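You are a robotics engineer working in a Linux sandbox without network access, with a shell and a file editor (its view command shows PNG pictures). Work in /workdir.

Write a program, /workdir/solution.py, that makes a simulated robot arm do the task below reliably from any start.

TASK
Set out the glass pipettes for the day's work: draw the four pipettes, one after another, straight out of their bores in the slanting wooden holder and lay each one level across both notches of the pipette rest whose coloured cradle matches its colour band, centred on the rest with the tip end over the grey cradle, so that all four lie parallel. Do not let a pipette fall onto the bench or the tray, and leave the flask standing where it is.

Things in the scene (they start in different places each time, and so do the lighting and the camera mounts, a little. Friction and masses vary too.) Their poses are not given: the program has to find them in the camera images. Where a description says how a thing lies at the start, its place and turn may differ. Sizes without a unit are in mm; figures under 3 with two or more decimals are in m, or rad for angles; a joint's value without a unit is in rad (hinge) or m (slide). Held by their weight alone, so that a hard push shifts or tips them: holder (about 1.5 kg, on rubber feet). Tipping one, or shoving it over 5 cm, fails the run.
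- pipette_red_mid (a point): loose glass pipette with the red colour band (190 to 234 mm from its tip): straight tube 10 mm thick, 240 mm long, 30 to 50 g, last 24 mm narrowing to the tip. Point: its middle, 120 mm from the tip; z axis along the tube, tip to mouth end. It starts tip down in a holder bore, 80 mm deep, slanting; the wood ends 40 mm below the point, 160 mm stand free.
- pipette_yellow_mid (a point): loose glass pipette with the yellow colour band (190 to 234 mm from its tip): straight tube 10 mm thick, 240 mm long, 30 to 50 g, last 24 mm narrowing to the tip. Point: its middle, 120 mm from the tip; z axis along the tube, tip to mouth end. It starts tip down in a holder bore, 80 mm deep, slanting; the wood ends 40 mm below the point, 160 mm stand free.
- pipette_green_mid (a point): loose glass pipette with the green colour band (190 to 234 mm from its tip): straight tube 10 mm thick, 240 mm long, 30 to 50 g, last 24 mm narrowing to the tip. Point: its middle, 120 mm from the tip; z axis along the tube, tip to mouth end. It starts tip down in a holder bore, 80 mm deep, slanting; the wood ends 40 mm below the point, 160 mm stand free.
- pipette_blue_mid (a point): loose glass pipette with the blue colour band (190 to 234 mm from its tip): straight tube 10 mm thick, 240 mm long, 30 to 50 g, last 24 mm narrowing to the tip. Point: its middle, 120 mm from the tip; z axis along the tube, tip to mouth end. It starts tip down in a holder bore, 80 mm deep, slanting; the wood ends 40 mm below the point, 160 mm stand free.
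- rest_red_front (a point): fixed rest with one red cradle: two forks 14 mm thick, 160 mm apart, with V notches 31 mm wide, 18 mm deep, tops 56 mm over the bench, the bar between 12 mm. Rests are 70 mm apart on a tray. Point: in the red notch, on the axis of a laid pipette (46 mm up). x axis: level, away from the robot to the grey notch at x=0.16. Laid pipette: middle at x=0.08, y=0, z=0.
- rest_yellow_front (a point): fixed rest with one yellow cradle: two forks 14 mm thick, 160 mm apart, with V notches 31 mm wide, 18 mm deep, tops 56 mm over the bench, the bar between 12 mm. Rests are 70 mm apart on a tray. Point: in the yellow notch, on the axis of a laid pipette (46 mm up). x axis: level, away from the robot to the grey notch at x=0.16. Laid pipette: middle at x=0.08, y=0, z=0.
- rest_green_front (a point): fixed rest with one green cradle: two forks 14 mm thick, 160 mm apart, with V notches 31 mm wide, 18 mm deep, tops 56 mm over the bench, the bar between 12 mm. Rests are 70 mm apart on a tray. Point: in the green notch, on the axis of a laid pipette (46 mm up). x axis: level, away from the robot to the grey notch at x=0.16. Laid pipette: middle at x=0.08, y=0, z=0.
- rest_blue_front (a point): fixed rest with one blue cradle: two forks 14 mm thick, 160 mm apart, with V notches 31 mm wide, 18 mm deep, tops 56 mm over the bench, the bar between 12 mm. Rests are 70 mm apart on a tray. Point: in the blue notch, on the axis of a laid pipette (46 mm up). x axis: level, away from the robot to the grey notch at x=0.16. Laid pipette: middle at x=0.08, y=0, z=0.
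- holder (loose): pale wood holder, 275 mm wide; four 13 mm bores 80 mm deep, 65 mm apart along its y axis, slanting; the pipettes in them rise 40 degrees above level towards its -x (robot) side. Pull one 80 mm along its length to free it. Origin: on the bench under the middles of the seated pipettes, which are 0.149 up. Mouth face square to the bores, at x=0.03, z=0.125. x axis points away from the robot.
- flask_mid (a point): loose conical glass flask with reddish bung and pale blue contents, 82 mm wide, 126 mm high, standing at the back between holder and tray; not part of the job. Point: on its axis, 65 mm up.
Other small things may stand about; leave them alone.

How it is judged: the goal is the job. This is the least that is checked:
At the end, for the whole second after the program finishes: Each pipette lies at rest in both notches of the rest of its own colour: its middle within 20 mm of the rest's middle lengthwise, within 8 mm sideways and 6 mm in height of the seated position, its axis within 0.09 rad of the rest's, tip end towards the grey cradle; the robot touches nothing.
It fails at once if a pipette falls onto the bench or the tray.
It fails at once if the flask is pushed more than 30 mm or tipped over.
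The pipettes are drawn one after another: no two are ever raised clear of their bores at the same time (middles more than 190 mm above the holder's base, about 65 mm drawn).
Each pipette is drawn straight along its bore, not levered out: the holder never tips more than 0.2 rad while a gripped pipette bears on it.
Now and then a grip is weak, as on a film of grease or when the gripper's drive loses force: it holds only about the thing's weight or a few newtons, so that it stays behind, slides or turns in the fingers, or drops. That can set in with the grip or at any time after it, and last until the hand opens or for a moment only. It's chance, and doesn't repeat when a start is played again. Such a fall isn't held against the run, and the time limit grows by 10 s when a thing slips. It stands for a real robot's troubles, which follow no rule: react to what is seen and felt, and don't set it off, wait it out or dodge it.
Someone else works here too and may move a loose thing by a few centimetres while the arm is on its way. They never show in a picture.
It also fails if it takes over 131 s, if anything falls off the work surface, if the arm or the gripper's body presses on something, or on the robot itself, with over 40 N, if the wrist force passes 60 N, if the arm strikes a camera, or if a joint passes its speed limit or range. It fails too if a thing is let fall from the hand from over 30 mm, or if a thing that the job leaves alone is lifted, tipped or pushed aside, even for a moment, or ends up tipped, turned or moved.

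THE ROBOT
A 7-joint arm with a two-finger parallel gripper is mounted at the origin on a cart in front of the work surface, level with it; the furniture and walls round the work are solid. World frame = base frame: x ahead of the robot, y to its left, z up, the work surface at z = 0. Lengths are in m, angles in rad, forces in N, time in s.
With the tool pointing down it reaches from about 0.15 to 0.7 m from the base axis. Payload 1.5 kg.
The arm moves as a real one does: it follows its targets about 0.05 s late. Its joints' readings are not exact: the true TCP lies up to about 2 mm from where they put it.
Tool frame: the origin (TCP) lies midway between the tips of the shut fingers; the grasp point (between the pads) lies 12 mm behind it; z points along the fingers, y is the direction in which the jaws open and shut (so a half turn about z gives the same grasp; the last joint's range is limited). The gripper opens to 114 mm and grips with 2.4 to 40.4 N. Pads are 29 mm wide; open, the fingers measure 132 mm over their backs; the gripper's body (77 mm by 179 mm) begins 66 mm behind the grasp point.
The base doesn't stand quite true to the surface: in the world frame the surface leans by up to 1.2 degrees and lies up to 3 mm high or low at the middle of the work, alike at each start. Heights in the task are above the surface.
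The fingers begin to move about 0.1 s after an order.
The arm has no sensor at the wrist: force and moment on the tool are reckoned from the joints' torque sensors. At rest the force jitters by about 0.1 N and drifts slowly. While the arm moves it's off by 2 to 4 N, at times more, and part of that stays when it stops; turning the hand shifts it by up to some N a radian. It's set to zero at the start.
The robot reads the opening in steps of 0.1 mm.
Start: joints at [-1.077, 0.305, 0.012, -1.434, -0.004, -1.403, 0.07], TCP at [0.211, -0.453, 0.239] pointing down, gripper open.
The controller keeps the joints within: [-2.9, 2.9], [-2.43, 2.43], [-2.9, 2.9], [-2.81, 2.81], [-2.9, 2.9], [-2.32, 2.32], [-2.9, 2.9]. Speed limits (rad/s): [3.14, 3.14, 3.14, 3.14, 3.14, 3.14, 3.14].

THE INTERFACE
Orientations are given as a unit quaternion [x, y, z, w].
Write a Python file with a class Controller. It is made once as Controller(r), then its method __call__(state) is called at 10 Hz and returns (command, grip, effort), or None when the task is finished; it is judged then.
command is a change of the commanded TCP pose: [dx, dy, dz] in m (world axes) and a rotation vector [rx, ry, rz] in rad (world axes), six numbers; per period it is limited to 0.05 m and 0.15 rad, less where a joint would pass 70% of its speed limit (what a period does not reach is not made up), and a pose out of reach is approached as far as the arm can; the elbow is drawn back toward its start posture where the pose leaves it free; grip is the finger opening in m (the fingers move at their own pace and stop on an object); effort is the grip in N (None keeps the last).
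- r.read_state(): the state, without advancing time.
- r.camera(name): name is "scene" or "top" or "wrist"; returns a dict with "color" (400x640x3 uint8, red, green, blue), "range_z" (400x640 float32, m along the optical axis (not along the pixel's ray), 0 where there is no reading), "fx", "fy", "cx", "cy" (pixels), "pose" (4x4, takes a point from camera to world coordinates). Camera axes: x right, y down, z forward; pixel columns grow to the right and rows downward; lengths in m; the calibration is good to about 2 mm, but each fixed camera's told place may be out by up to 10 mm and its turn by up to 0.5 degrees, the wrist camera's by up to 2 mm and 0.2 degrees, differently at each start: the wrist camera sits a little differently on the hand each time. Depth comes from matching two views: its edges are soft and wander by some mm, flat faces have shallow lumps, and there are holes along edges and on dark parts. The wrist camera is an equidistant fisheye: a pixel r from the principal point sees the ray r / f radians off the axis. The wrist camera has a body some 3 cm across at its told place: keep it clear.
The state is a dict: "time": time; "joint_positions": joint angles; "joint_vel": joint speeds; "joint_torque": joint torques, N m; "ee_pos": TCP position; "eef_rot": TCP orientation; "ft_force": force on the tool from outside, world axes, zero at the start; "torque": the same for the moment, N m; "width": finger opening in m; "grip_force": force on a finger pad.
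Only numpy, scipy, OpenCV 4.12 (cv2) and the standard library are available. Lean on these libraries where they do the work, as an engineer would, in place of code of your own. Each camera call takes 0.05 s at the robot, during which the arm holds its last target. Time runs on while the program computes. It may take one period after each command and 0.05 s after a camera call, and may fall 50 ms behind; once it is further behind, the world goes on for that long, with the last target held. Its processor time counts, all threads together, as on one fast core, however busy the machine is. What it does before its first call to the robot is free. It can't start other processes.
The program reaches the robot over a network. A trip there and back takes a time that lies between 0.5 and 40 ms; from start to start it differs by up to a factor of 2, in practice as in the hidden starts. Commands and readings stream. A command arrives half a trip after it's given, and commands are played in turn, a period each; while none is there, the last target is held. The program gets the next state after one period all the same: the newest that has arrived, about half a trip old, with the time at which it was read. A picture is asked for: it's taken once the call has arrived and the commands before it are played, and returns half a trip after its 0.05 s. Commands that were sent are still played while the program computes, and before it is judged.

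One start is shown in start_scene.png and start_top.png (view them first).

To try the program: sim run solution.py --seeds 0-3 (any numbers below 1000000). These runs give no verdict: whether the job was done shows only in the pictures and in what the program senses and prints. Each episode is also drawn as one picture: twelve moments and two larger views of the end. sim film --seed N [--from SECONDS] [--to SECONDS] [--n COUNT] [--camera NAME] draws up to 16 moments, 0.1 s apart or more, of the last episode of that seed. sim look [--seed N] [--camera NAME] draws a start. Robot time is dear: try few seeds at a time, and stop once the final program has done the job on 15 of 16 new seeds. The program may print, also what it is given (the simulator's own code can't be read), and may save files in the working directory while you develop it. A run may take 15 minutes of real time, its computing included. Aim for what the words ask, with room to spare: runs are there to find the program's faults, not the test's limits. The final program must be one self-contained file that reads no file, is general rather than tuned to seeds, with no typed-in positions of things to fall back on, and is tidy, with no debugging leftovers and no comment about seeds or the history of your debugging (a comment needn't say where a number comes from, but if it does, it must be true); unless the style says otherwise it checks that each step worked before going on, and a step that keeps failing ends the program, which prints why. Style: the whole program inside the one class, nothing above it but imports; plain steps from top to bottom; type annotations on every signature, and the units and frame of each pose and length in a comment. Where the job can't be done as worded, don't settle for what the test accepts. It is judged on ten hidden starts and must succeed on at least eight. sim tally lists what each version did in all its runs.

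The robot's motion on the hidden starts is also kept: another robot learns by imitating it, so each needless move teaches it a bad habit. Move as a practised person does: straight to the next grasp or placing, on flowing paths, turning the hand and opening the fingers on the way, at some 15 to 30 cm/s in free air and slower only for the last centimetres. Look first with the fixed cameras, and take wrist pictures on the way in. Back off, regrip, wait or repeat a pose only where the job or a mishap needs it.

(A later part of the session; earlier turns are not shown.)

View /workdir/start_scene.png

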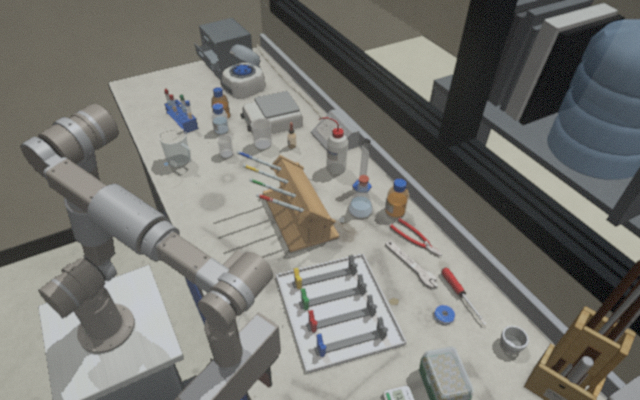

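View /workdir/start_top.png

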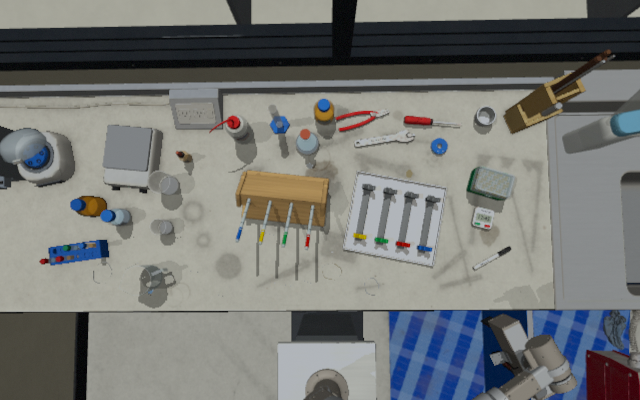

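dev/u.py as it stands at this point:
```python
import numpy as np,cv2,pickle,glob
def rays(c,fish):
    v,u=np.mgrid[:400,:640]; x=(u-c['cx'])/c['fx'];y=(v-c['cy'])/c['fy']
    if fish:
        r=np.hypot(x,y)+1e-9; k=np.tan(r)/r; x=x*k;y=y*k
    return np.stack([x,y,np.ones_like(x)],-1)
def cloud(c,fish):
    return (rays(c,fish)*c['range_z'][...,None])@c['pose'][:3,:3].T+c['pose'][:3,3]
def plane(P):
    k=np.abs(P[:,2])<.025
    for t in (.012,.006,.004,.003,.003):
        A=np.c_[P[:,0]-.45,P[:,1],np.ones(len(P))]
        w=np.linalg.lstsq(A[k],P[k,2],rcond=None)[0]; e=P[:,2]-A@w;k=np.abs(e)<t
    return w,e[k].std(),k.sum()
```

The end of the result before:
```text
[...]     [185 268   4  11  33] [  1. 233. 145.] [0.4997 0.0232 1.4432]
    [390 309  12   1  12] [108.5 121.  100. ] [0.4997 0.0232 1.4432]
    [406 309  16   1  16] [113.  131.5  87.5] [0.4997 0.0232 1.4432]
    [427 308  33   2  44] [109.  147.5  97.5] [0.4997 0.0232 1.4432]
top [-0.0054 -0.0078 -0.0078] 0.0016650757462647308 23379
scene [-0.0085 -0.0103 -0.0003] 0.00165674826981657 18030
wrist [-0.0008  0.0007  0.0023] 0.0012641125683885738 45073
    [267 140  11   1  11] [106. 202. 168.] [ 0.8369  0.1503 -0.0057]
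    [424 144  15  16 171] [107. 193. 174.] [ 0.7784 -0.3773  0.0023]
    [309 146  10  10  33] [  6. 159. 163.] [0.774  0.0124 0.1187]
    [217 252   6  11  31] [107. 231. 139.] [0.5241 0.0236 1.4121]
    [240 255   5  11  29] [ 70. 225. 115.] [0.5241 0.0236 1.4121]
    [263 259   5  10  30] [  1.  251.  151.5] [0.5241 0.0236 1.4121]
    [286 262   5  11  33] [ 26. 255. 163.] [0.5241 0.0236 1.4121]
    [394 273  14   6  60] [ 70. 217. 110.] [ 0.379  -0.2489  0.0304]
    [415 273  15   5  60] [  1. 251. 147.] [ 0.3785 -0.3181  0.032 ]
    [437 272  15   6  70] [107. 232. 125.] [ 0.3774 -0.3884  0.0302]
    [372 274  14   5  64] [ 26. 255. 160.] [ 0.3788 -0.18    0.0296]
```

```bash
cd /workdir; cat > dev/explore.py <<'E'
import numpy as np, pickle, cv2, itertools, time
from collections import deque
from scipy.spatial.transform import Rotation as Rot
class Controller:
    HUE={'red':1,'yellow':26,'green':69,'blue':108}
    def __init__(s,r):
        s.r=r; s.gen=s.run(); s.log=[]; s.pics=[]; s.grip=.05
    def __call__(s,st):
        s.st=st; s.log.append(st)
        return next(s.gen,None)
    def blobs(s,c,h):
        hsv=cv2.cvtColor(c['color'],cv2.COLOR_RGB2HSV).astype(int);out=[]
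        for n,H in s.HUE.items():
            m=(abs((hsv[...,0]-H+90)%180-90)<5)&(hsv[...,1]>150)&(hsv[...,2]>40)
            k,L,stt,ce=cv2.connectedComponentsWithStats(m.astype('u1'));ce=ce[(stt[:,4]>10)&(stt[:,4]<100)]
            d=np.c_[(ce[:,0]-c['cx'])/c['fx'],(ce[:,1]-c['cy'])/c['fy'],np.ones(len(ce))]@c['pose'][:3,:3].T;o=c['pose'][:3,3]
            p=o+d*((h-o[2])/d[:,2:]);out.append(p[(p[:,0]>.25)&(p[:,0]<.7)&(abs(p[:,1])<.5)])
        return out
    def row(s,B,sp):
        best=(9,)
        for q in itertools.product(*B):
            q=np.array(q);o=np.argsort(q[:,1]);k=np.arange(4)-1.5;m=q.mean(0);y=k@(q[o]-m);y/=np.linalg.norm(y)
            e=np.abs(q[o]-m-np.outer(k*sp,y)).max()
            if e<best[0]:best=(e,q[o],np.arctan2(-y[0],y[1]),o)
        print(best);return best[1:3]
    def R(s,p): return Rot.from_euler('ZYX',[p[3],p[4],np.pi])
    def go(s,g,v,pic=0,stop=False):
        g=np.array(g,float);i=0
        while True:
            d=g-s.car;n=max(np.linalg.norm(d[:3])/(v*.1),np.linalg.norm(d[3:])/.09)
            s.car=s.car+d/max(n,1);s.q.append(s.car);p=np.mean(s.q,0);R=s.R(p);t=p[:3]+R.apply([0,0,.012])
            c=np.r_[t-s.t,(R*s.Rc.inv()).as_rotvec()];s.t=t;s.Rc=R
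            s.st['cmd']=t;s.st['cmdR']=R.as_quat()
            yield c,s.grip,20
            i+=1
            if pic and i%pic==0: s.snap('wrist')
            if n<=1 and(not stop or np.abs(p-g).max()<1e-9):return
    def snap(s,n):
        c=s.r.camera(n);c['st']=s.st;c['st2']=s.r.read_state();c['name']=n;s.pics.append(c);return c
    def run(s):
        c=s.snap('top');s.snap('scene');s.snap('wrist')
        B,yh=s.row(s.blobs(c,.208),.065);C,yr=s.row(s.blobs(c,.045),.07)
        s.Rc=Rot.from_quat(s.st['eef_rot']);s.t=s.st['ee_pos'];e=s.Rc.as_euler('ZYX')
        s.Rc=s.R([0,0,0,e[0],e[1]])
        s.car=np.r_[s.t-s.Rc.apply([0,0,.012]),e[0],e[1]];s.q=deque([s.car]*5,5)
        a=np.radians(40);u=np.array([-np.cos(a)*np.cos(yh),-np.cos(a)*np.sin(yh),np.sin(a)])
        mid=B[0]-.092*u;tilt=np.radians(20);z=s.R([0,0,0,yh,tilt]).apply([0,0,1])
        yield from s.go(np.r_[mid-.15*z,yh,tilt],.25,3)
        yield from s.go(np.r_[mid-.04*z,yh,tilt],.1,3,True)
        for i in range(4): yield from s.go(s.car,.1)
        s.snap('wrist');s.snap('scene');s.snap('top')
        yield from s.go(np.r_[mid-.12*z,yh,tilt],.15)
        m=C[1]+.08*np.array([np.cos(yr),np.sin(yr),0])
        yield from s.go(np.r_[m+[0,0,.15],yr,-tilt],.25,4)
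        s.grip=.01
        yield from s.go(np.r_[m+[0,0,.04],yr,-tilt],.1,4,True)
        for i in range(4): yield from s.go(s.car,.1)
        s.snap('wrist');s.snap('scene');s.snap('top')
        pickle.dump((s.log,s.pics),open('/workdir/data/e_%d.pkl'%time.time_ns(),'wb'))
E
sim run dev/explore.py --seeds 0,4 || sim run dev/explore.py --seeds 0; ls data pics
```

```text
seed 0: ran (11.67 s, 0.07 s of it while the program computed)
  peaks (forces smoothed over 0.04 s; joint_speed as a share of its limit): {'wrist_N': 5.77, 'joint_speed': 0.4}
  printed:
    (np.float64(0.0005931751727588641), array([[0.39774156, 0.06082295, 0.208     ],
           [0.42236911, 0.1213056 , 0.208     ],
           [0.44793334, 0.18182284, 0.208     ],
           [0.47295505, 0.24174868, 0.208     ]]), np.float64(-0.39455383752951656), array([3, 2, 0, 1]))
    (np.float64(0.002250576756081493), array([[ 0.49979175, -0.36878539,  0.045     ],
           [ 0.5026446 , -0.30078381,  0.045     ],
           [ 0.50653243, -0.2318952 ,  0.045     ],
           [ 0.5100264 , -0.16321305,  0.045     ]]), np.float64(-0.05041159664751148), array([3, 2, 0, 1]))
seed 4: ran (12.53 s, 0.06 s of it while the program computed)
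  peaks (forces smoothed over 0.04 s; joint_speed as a share of its limit): {'wrist_N': 5.94, 'joint_speed': 0.37}
  printed:
    (np.float64(0.0010644465955560595), array([[0.43162016, 0.09582904, 0.208     ],
           [0.44393353, 0.15929595, 0.208     ],
           [0.4562225 , 0.22250788, 0.208     ],
           [0.46766537, 0.28549558, 0.208     ]]), np.float64(-0.18822665331038685), array([1, 0, 2, 3]))
    (np.float64(0.001926100386604998), array([[ 0.37884862, -0.38479868,  0.045     ],
           [ 0.37909239, -0.31600114,  0.045     ],
           [ 0.37932926, -0.24804334,  0.045     ],
           [ 0.38025797, -0.17806481,  0.045     ]]), np.float64(-0.0064881064131853145), array([3, 0, 2, 1]))
seed 0 drawn, picture: /workdir/pics/film_8_0.png
seed 4 drawn, picture: /workdir/pics/film_8_4.png
2 run
data:
e_1799222125434152936.pkl
e_1799222134229382326.pkl
p_1799221919848134089.pkl
p_1799221920330294969.pkl
p_1799221921235875761.pkl
p_1799221921632060962.pkl
p_1799221934973567032.pkl
p_1799221935036583046.pkl

pics:
D.png
S.png
T.png
W.png
film_8_0.png
film_8_4.png
```

```bash
cd /workdir; cat > dev/v2.py <<'E'
from u import *
import sys
np.set_printoptions(precision=4,suppress=True,linewidth=200)
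f=sorted(glob.glob('data/e_*.pkl'))[0];log,pics=pickle.load(open(f,'rb'))
W=[c for c in pics if c['name']=='wrist'];print(len(W))
def dv(c):
    P=cloud(c,1);h=cv2.applyColorMap(np.clip((P[...,2]+.02)/.27*255,0,255).astype('u1'),cv2.COLORMAP_TURBO);h[c['range_z']==0]=0;return h
g=lambda L,n:np.vstack([np.hstack(L[i:i+n]) for i in range(0,len(L)//n*n,n)])
cv2.imwrite('pics/W.png',g([c['color'][:330,:,::-1] for c in W[2:]],3))
cv2.imwrite('pics/D.png',g([dv(c)[:330] for c in W[2:]],3))
from scipy.spatial.transform import Rotation as Rot
for s in log:
    if 'cmd' in s: print('%.2f'%s['time'],s['ee_pos'],(s['cmd']-s['ee_pos'])*1e3,(Rot.from_quat(s['cmdR'])*Rot.from_quat(s['eef_rot']).inv()).as_rotvec(),s['ft_force'].round(1),s['joint_positions'].round(2),s['width'])
E
python3 dev/v2.py
```

View /workdir/pics/W.png

View /workdir/pics/D.png

View /workdir/pics/film_8_0.png

```text
21
0.00 [ 0.2124 -0.4517  0.2365] [2.6696 4.2346 0.3727] [0.0011 0.005  0.0067] [0. 0. 0.] [-1.08  0.3   0.01 -1.44 -0.   -1.4   0.07] 0.11424
0.39 [ 0.2118 -0.4518  0.2368] [ 8.5672 12.8618  0.8291] [0.0074 0.0073 0.0211] [-0.8 -1.6 -0.1] [-1.08  0.3   0.01 -1.44 -0.   -1.4   0.07] 0.11424
0.49 [ 0.2139 -0.4481  0.2384] [14.4564 21.7846  0.3088] [0.0152 0.0091 0.0354] [-1.7 -0.6 -0.8] [-1.07  0.3   0.02 -1.44 -0.   -1.4   0.07] 0.110364
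0.59 [ 0.22   -0.4387  0.2396] [19.0436 29.358   0.6312] [0.0203 0.0117 0.0471] [-0.5 -0.6 -2.3] [-1.06  0.29  0.02 -1.45 -0.   -1.41  0.08] 0.100164
0.78 [ 0.2304 -0.4261  0.241 ] [22.024  37.8667  1.0857] [0.0304 0.0159 0.052 ] [-0.9 -3.3 -0.8] [-1.03  0.28  0.03 -1.46 -0.01 -1.42  0.09] 0.07956
0.88 [ 0.2343 -0.408   0.2428] [31.4062 40.992   1.168 ] [0.0251 0.0086 0.0756] [-3.3  0.5  0. ] [-1.    0.26  0.04 -1.48 -0.01 -1.44  0.11] 0.06834
0.97 [ 0.2557 -0.3846  0.2445] [23.3247 38.7346  1.3692] [0.0255 0.0181 0.0573] [-1.4  1.1  0.2] [-0.96  0.25  0.06 -1.5  -0.01 -1.45  0.12] 0.057018
1.15 [ 0.267  -0.3662  0.2464] [25.2727 41.4674  1.308 ] [0.03   0.0203 0.0629] [ 1.6 -3.2 -2. ] [-0.93  0.23  0.07 -1.51 -0.01 -1.46  0.14] 0.050184
1.25 [ 0.2752 -0.3447  0.2484] [30.3755 41.0834  1.2053] [0.0219 0.0129 0.0805] [-0.5  0.8  0.1] [-0.9   0.22  0.08 -1.52 -0.01 -1.49  0.17] 0.04998
1.35 [ 0.2955 -0.3211  0.2501] [23.3578 38.6237  1.3949] [0.0231 0.0216 0.0595] [-0.7  2.1 -1. ] [-0.85  0.21  0.11 -1.52 -0.   -1.5   0.18] 0.04998
1.53 [ 0.3047 -0.3038  0.2521] [27.4372 42.3681  1.3524] [0.027  0.0188 0.069 ] [-2.6 -1.  -0.8] [-0.82  0.21  0.12 -1.53 -0.01 -1.52  0.21] 0.04998
1.63 [ 0.3157 -0.2835  0.2534] [29.7081 43.2153  1.9248] [0.0238 0.017  0.0825] [-0.7  1.2 -0.1] [-0.78  0.2   0.14 -1.53 -0.   -1.54  0.24] 0.04998
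1.73 [ 0.3323 -0.2573  0.2543] [26.356  38.046   2.8429] [0.0192 0.0181 0.0615] [ 0.1  2.4 -1. ] [-0.74  0.2   0.17 -1.53  0.   -1.56  0.25] 0.04998
1.92 [ 0.342  -0.2401  0.2581] [29.8289 41.9098  1.0158] [0.0244 0.0176 0.0711] [-1.9  1.  -1. ] [-0.7   0.21  0.18 -1.52  0.   -1.58  0.28] 0.04998
2.02 [ 0.3552 -0.221   0.2603] [29.921  43.9285  0.6817] [0.0253 0.0208 0.0828] [-2.1  2.4 -0.7] [-0.67  0.21  0.2  -1.5   0.01 -1.6   0.31] 0.04998
2.12 [ 0.3718 -0.1952  0.2623] [26.5231 39.1846  0.5601] [0.0218 0.0239 0.0637] [-3.   1.6 -0.3] [-0.62  0.22  0.22 -1.49  0.01 -1.62  0.33] 0.04998
2.30 [ 0.3824 -0.1783  0.2646] [29.1908 43.291   0.2377] [0.0244 0.0198 0.069 ] [-4.8  1.3 -0.1] [-0.58  0.24  0.23 -1.46  0.01 -1.64  0.36] 0.04998
2.40 [ 0.3959 -0.1594  0.2659] [28.8691 45.4507  0.8109] [0.0237 0.0223 0.0839] [-2.2  2.5 -1.2] [-0.55  0.26  0.25 -1.44  0.01 -1.66  0.39] 0.04998
2.50 [ 0.4119 -0.1329  0.2678] [26.0699 39.9336  0.8329] [0.0194 0.025  0.0664] [-2.1  2.5 -0.8] [-0.5   0.28  0.28 -1.41  0.02 -1.69  0.41] 0.04998
2.68 [ 0.4226 -0.1163  0.2703] [28.67   44.3532  0.273 ] [0.0235 0.0194 0.0678] [-5.1 -0.8 -0.2] [-0.46  0.3   0.29 -1.37  0.01 -1.72  0.43] 0.04998
2.78 [ 0.4369 -0.0984  0.2714] [27.5148 47.5079  1.0116] [0.0238 0.0249 0.0796] [-2.4 -0.3 -0.9] [-0.42  0.33  0.3  -1.33  0.01 -1.74  0.46] 0.04998
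2.88 [ 0.4517 -0.0714  0.2734] [25.9219 41.4046  0.9483] [0.0182 0.026  0.0678] [-2.5  0.7  0.3] [-0.38  0.36  0.33 -1.29  0.01 -1.77  0.48] 0.04998
3.07 [ 0.4626 -0.0546  0.2763] [26.1348 42.1179 -0.2901] [0.0224 0.0169 0.0599] [-3.8 -0.6  1.1] [-0.34  0.4   0.34 -1.23  0.   -1.81  0.5 ] 0.04998
3.17 [ 0.4783 -0.0379  0.2768] [18.1275 38.9626 -1.4789] [0.0225 0.0227 0.0641] [ 0.4 -0.1 -0.6] [-0.3   0.43  0.35 -1.18 -0.   -1.83  0.53] 0.04998
3.27 [ 0.4893 -0.0119  0.278 ] [11.6542 22.6723 -5.6123] [0.0055 0.0186 0.0328] [-2.2  3.2  1.1] [-0.26  0.46  0.37 -1.13  0.   -1.86  0.54] 0.04998
3.37 [ 0.4959 -0.0018  0.2767] [ 6.2027 18.2564 -9.5154] [0.0087 0.0121 0.0234] [-2.8 -1.7  0.1] [-0.23  0.49  0.37 -1.1  -0.   -1.87  0.54] 0.04998
3.47 [0.4997 0.0058 0.2732] [  0.3509  12.4125 -13.4865] [0.0072 0.0059 0.0146] [-3.4  1.4  1.6] [-0.21  0.5   0.37 -1.09 -0.   -1.88  0.55] 0.04998
3.65 [0.5019 0.0169 0.2687] [ -5.0276   2.6345 -18.3959] [ 0.0003  0.0069 -0.001 ] [-2.8  0.6  1.9] [-0.2   0.51  0.37 -1.09  0.   -1.87  0.55] 0.04998
3.75 [0.4993 0.0157 0.2587] [ -5.5705   5.1176 -17.7061] [0.0031 0.0005 0.0038] [-3.9  0.3 -0.4] [-0.19  0.51  0.36 -1.12  0.01 -1.84  0.55] 0.04998
3.85 [0.4961 0.0134 0.2482] [ -5.535    8.7801 -16.6252] [ 0.0066 -0.002   0.0089] [-4.4 -1.1  1.7] [-0.19  0.5   0.34 -1.15  0.01 -1.81  0.54] 0.04998
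4.03 [0.493  0.0171 0.239 ] [ -5.5287   6.3364 -16.8483] [0.0025 0.0002 0.0064] [-2.7  0.5  1.8] [-0.18  0.5   0.33 -1.19  0.02 -1.78  0.54] 0.04998
4.13 [0.4893 0.0191 0.2306] [ -5.0707   5.6557 -17.8724] [0.0017 0.0003 0.0056] [-2.5 -0.9  0.7] [-0.18  0.49  0.32 -1.22  0.02 -1.76  0.53] 0.04998
4.23 [0.4859 0.0213 0.2214] [ -4.8182   4.8398 -18.0187] [0.0009 0.0002 0.0044] [-2.8 -1.5  1. ] [-0.17  0.49  0.31 -1.25  0.03 -1.73  0.53] 0.04998
4.42 [0.483  0.023  0.2122] [ -5.0178   4.3723 -18.2799] [0.0012 0.0029 0.0034] [-2.8  0.7  1.1] [-0.16  0.48  0.3  -1.28  0.03 -1.7   0.52] 0.04998
4.52 [0.4796 0.0239 0.2033] [ -4.1209   4.6229 -16.8405] [0.0026 0.0023 0.0032] [-3.6 -0.6  1.3] [-0.15  0.48  0.28 -1.31  0.04 -1.67  0.52] 0.04998
4.62 [0.476  0.0261 0.1942] [ -2.5053   3.1771 -13.3521] [0.0011 0.001  0.0022] [-5.   0.1  0.7] [-0.15  0.48  0.28 -1.34  0.04 -1.65  0.51] 0.04998
4.80 [0.474  0.0275 0.1873] [ -1.7598   2.311  -10.1975] [0.0013 0.0033 0.0014] [-3.3  0.3  1.1] [-0.14  0.48  0.27 -1.36  0.05 -1.62  0.51] 0.04998
4.90 [0.472  0.0274 0.1822] [-0.3706  2.6682 -7.0086] [0.002  0.0022 0.0024] [-3.5  0.1 -0.1] [-0.13  0.48  0.26 -1.37  0.05 -1.61  0.5 ] 0.04998
5.00 [0.4708 0.0283 0.1789] [ 0.8633  1.7754 -3.7017] [0.0013 0.0022 0.0021] [-4.1 -0.3 -0.5] [-0.13  0.48  0.25 -1.38  0.05 -1.6   0.5 ] 0.04998
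5.17 [0.4702 0.0284 0.1776] [ 1.4004  1.6171 -2.3866] [0.0017 0.0027 0.0019] [-4.1 -0.9  1.5] [-0.12  0.48  0.24 -1.38  0.05 -1.6   0.5 ] 0.04998
5.28 [0.4699 0.0284 0.1775] [ 1.7835  1.6428 -2.3532] [0.0018 0.0022 0.0019] [-3.9 -1.   1.5] [-0.12  0.48  0.24 -1.38  0.06 -1.6   0.5 ] 0.04998
5.38 [0.4695 0.0284 0.1775] [ 2.1286  1.6206 -2.3245] [0.0019 0.0019 0.0018] [-3.7 -0.1  1.5] [-0.12  0.48  0.23 -1.38  0.06 -1.6   0.5 ] 0.04998
5.47 [0.4692 0.0284 0.1775] [3.358  1.2118 0.5257] [0.002  0.0017 0.0017] [-3.4 -0.5  1.3] [-0.11  0.48  0.23 -1.38  0.06 -1.6   0.49] 0.04998
5.82 [0.4701 0.0284 0.1782] [4.4149 0.4236 5.4215] [0.0016 0.0021 0.0017] [-3.9  0.5 -0.1] [-0.11  0.48  0.22 -1.38  0.06 -1.6   0.49] 0.04998
5.92 [0.4713 0.0279 0.1814] [ 6.0001 -0.2602 10.7184] [0.0015 0.0015 0.0018] [-3.4 -1.9 -0.4] [-0.11  0.48  0.22 -1.37  0.06 -1.61  0.49] 0.04998
6.02 [0.4736 0.0271 0.1875] [ 7.5606 -0.9672 15.8441] [0.0015 0.0014 0.0018] [-4.4  0.9 -0.8] [-0.11  0.48  0.21 -1.35  0.06 -1.63  0.49] 0.04998
6.12 [0.4767 0.0258 0.1966] [ 9.1626 -1.6749 20.8922] [0.0014 0.0013 0.0015] [-3.5 -0.3 -0.9] [-0.11  0.49  0.21 -1.32  0.06 -1.66  0.49] 0.04998
6.22 [0.4807 0.0245 0.2084] [ 9.2841 -2.0809 21.2542] [0.0006 0.0014 0.0002] [-3.  -1.2 -0.6] [-0.11  0.49  0.21 -1.28  0.06 -1.69  0.49] 0.04998
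6.32 [0.4855 0.0231 0.2222] [ 8.925  -6.8395 15.8267] [-0.0039 -0.0069  0.0048] [-3.7  0.5  1. ] [-0.11  0.49  0.21 -1.23  0.06 -1.73  0.49] 0.04998
6.42 [0.4899 0.0212 0.2337] [  9.3614 -15.4891   8.9064] [-0.0107 -0.0232  0.0135] [-5.2 -0.1  0.3] [-0.11  0.5   0.21 -1.2   0.06 -1.76  0.49] 0.04998
6.52 [0.4946 0.0175 0.2412] [  9.8367 -26.722    2.1046] [-0.0186 -0.0402  0.016 ] [-2.9  0.3 -0.2] [-0.11  0.5   0.22 -1.17  0.05 -1.78  0.48] 0.04998
6.62 [0.4991 0.0067 0.2439] [ 10.9121 -35.2342  -3.7211] [-0.0249 -0.062   0.0231] [-4.4  2.1  1.6] [-0.12  0.5   0.21 -1.16  0.04 -1.77  0.45] 0.04998
6.72 [ 0.5058 -0.0112  0.2424] [ 10.7322 -41.432   -7.2165] [-0.0296 -0.0806  0.0374] [-4.1  0.6 -0.1] [-0.13  0.5   0.2  -1.16  0.02 -1.75  0.41] 0.04998
6.90 [ 0.512  -0.0363  0.2392] [ 11.1408 -40.3419  -9.1029] [-0.0308 -0.0856  0.054 ] [-3.3  1.4  2.8] [-0.16  0.49  0.18 -1.18 -0.   -1.7   0.36] 0.04998
7.00 [ 0.519  -0.0514  0.2345] [ 10.7922 -49.1848  -9.3033] [-0.0336 -0.0888  0.0372] [-4.2  1.1 -0.5] [-0.17  0.47  0.18 -1.21 -0.02 -1.65  0.3 ] 0.04998
7.10 [ 0.525  -0.0802  0.2297] [ 11.421  -44.27    -9.5187] [-0.0287 -0.0893  0.0419] [-4.3  0.6  0.3] [-0.21  0.46  0.16 -1.23 -0.04 -1.58  0.23] 0.04998
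7.20 [ 0.5308 -0.1067  0.2248] [ 12.2362 -41.6717  -9.5493] [-0.0248 -0.0906  0.0476] [-3.6  1.3 -0. ] [-0.23  0.45  0.14 -1.26 -0.05 -1.52  0.17] 0.04998
7.38 [ 0.5355 -0.1295  0.22  ] [ 14.1428 -42.7664  -9.5428] [-0.0273 -0.0948  0.0535] [-4.4  2.4 -1.5] [-0.27  0.44  0.13 -1.29 -0.05 -1.45  0.11] 0.04998
7.48 [ 0.5467 -0.146   0.2152] [  9.5333 -50.1641  -9.6363] [-0.0249 -0.0889  0.0374] [-3.9 -0.3 -0.1] [-0.29  0.43  0.13 -1.31 -0.05 -1.38  0.04] 0.04998
7.58 [ 0.5496 -0.1751  0.2103] [ 13.3383 -44.8865  -9.5288] [-0.0221 -0.0963  0.0478] [-2.9 -0.  -1.7] [-0.33  0.43  0.12 -1.33 -0.04 -1.32 -0.03] 0.04998
7.68 [ 0.5554 -0.2005  0.2054] [ 14.0876 -43.2233  -9.4805] [-0.0193 -0.0972  0.0498] [-4.  -0.5 -0.9] [-0.37  0.43  0.11 -1.35 -0.03 -1.25 -0.1 ] 0.04998
7.86 [ 0.562  -0.2255  0.2022] [ 13.6564 -39.955  -10.6184] [-0.0172 -0.0873  0.0431] [-2.7  2.9 -0.2] [-0.42  0.43  0.11 -1.36 -0.   -1.18 -0.19] 0.04998
7.96 [ 0.5718 -0.2409  0.1996] [  8.5421 -41.6479 -13.3602] [-0.0144 -0.0722  0.0298] [-4.9 -0.9 -1. ] [-0.46  0.43  0.11 -1.37  0.02 -1.12 -0.26] 0.04998
8.06 [ 0.5737 -0.2702  0.1957] [ 10.0307 -24.5588 -15.9755] [-0.0058 -0.0551  0.0337] [-3.4 -2.  -1.6] [-0.51  0.44  0.11 -1.38  0.04 -1.07 -0.33] 0.04998
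8.16 [ 0.5765 -0.2893  0.1904] [  9.336  -12.9542 -18.0812] [ 0.0016 -0.0386  0.0221] [-3.3 -1.7 -2.2] [-0.55  0.45  0.12 -1.38  0.06 -1.03 -0.4 ] 0.046206
8.26 [ 0.5813 -0.2978  0.1836] [  5.3831  -7.2704 -19.8704] [-0.0033 -0.0178  0.0148] [-3.2 -0.3 -1.6] [-0.57  0.46  0.13 -1.39  0.09 -0.99 -0.44] 0.035904
8.36 [ 0.5834 -0.3044  0.1758] [  3.2607  -0.6128 -22.1253] [-0.0014 -0.0032  0.0065] [-3.4 -1.5 -1.7] [-0.59  0.47  0.13 -1.4   0.1  -0.96 -0.47] 0.024786
8.54 [ 0.5854 -0.3071  0.1658] [  1.2828   2.088  -22.0984] [0.0005 0.0047 0.0028] [-4.1  0.1  0.4] [-0.59  0.48  0.13 -1.41  0.11 -0.93 -0.48] 0.010608
8.64 [ 0.5868 -0.3036  0.1549] [ -0.1458  -1.4446 -21.1918] [-0.0033  0.0037 -0.0023] [-4.5 -0.2 -0.1] [-0.59  0.49  0.13 -1.43  0.11 -0.91 -0.49] 0.010098
8.74 [ 0.5877 -0.3017  0.1439] [ -1.1039  -3.3294 -20.2122] [-0.0039  0.0033 -0.0057] [-3.8  0.2 -1.8] [-0.59  0.5   0.13 -1.44  0.11 -0.89 -0.49] 0.009996
8.84 [ 0.5868 -0.3036  0.1336] [ -0.1338  -1.4347 -19.8311] [-0.0025  0.0024 -0.003 ] [-4.  -0.6 -0.8] [-0.59  0.51  0.13 -1.46  0.11 -0.86 -0.5 ] 0.009996
9.03 [ 0.5847 -0.3095  0.124 ] [  1.9418   4.4762 -20.2412] [0.0018 0.004  0.0057] [-5.  -2.4 -0.8] [-0.59  0.52  0.12 -1.47  0.12 -0.84 -0.5 ] 0.009996
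9.12 [ 0.5838 -0.3093  0.114 ] [  2.8036   4.2511 -20.2381] [0.0004 0.0019 0.0059] [-4.4 -0.4 -0.9] [-0.59  0.53  0.12 -1.48  0.12 -0.82 -0.51] 0.009996
9.22 [ 0.5854 -0.3065  0.1035] [  1.2533   1.5165 -17.7548] [-0.0015  0.0026  0.0021] [-5.5 -1.1 -0.2] [-0.59  0.54  0.12 -1.5   0.12 -0.79 -0.51] 0.009996
9.32 [ 0.5862 -0.3045  0.0936] [  0.4629  -0.5264 -13.8622] [-0.0019  0.0019 -0.0014] [-3.6 -0.2 -1.7] [-0.58  0.55  0.12 -1.51  0.12 -0.77 -0.52] 0.009996
9.51 [ 0.5868 -0.305   0.0866] [ -0.1971   0.0087 -10.85  ] [ 0.0003  0.0038 -0.0013] [-3.  -1.5 -1.4] [-0.58  0.56  0.12 -1.52  0.13 -0.75 -0.52] 0.009996
9.61 [ 0.5858 -0.3057  0.081 ] [ 0.8789  0.6618 -7.2938] [-0.0009  0.0022  0.0005] [-4.3 -1.7 -1.8] [-0.58  0.56  0.12 -1.52  0.13 -0.74 -0.52] 0.009996
9.71 [ 0.5849 -0.3072  0.0771] [ 1.7578  2.1622 -3.3861] [-0.0009  0.002   0.0031] [-4.2 -1.7 -2.2] [-0.58  0.57  0.12 -1.53  0.13 -0.74 -0.52] 0.009996
9.81 [ 0.584  -0.3089  0.0755] [ 2.6639  3.847  -1.7892] [-0.0002  0.0016  0.0055] [-3.5 -1.9 -0.8] [-0.59  0.57  0.11 -1.53  0.13 -0.73 -0.53] 0.009996
9.91 [ 0.5845 -0.3081  0.0756] [ 2.1872  3.0991 -1.8489] [-0.0007  0.0022  0.0047] [-3.9 -1.5  0.5] [-0.58  0.57  0.11 -1.53  0.13 -0.73 -0.53] 0.009996
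10.01 [ 0.5848 -0.3075  0.0756] [ 1.8755  2.4828 -1.8735] [-0.0006  0.0023  0.0036] [-4.9 -2.5 -0.9] [-0.58  0.57  0.11 -1.53  0.13 -0.73 -0.53] 0.009996
```

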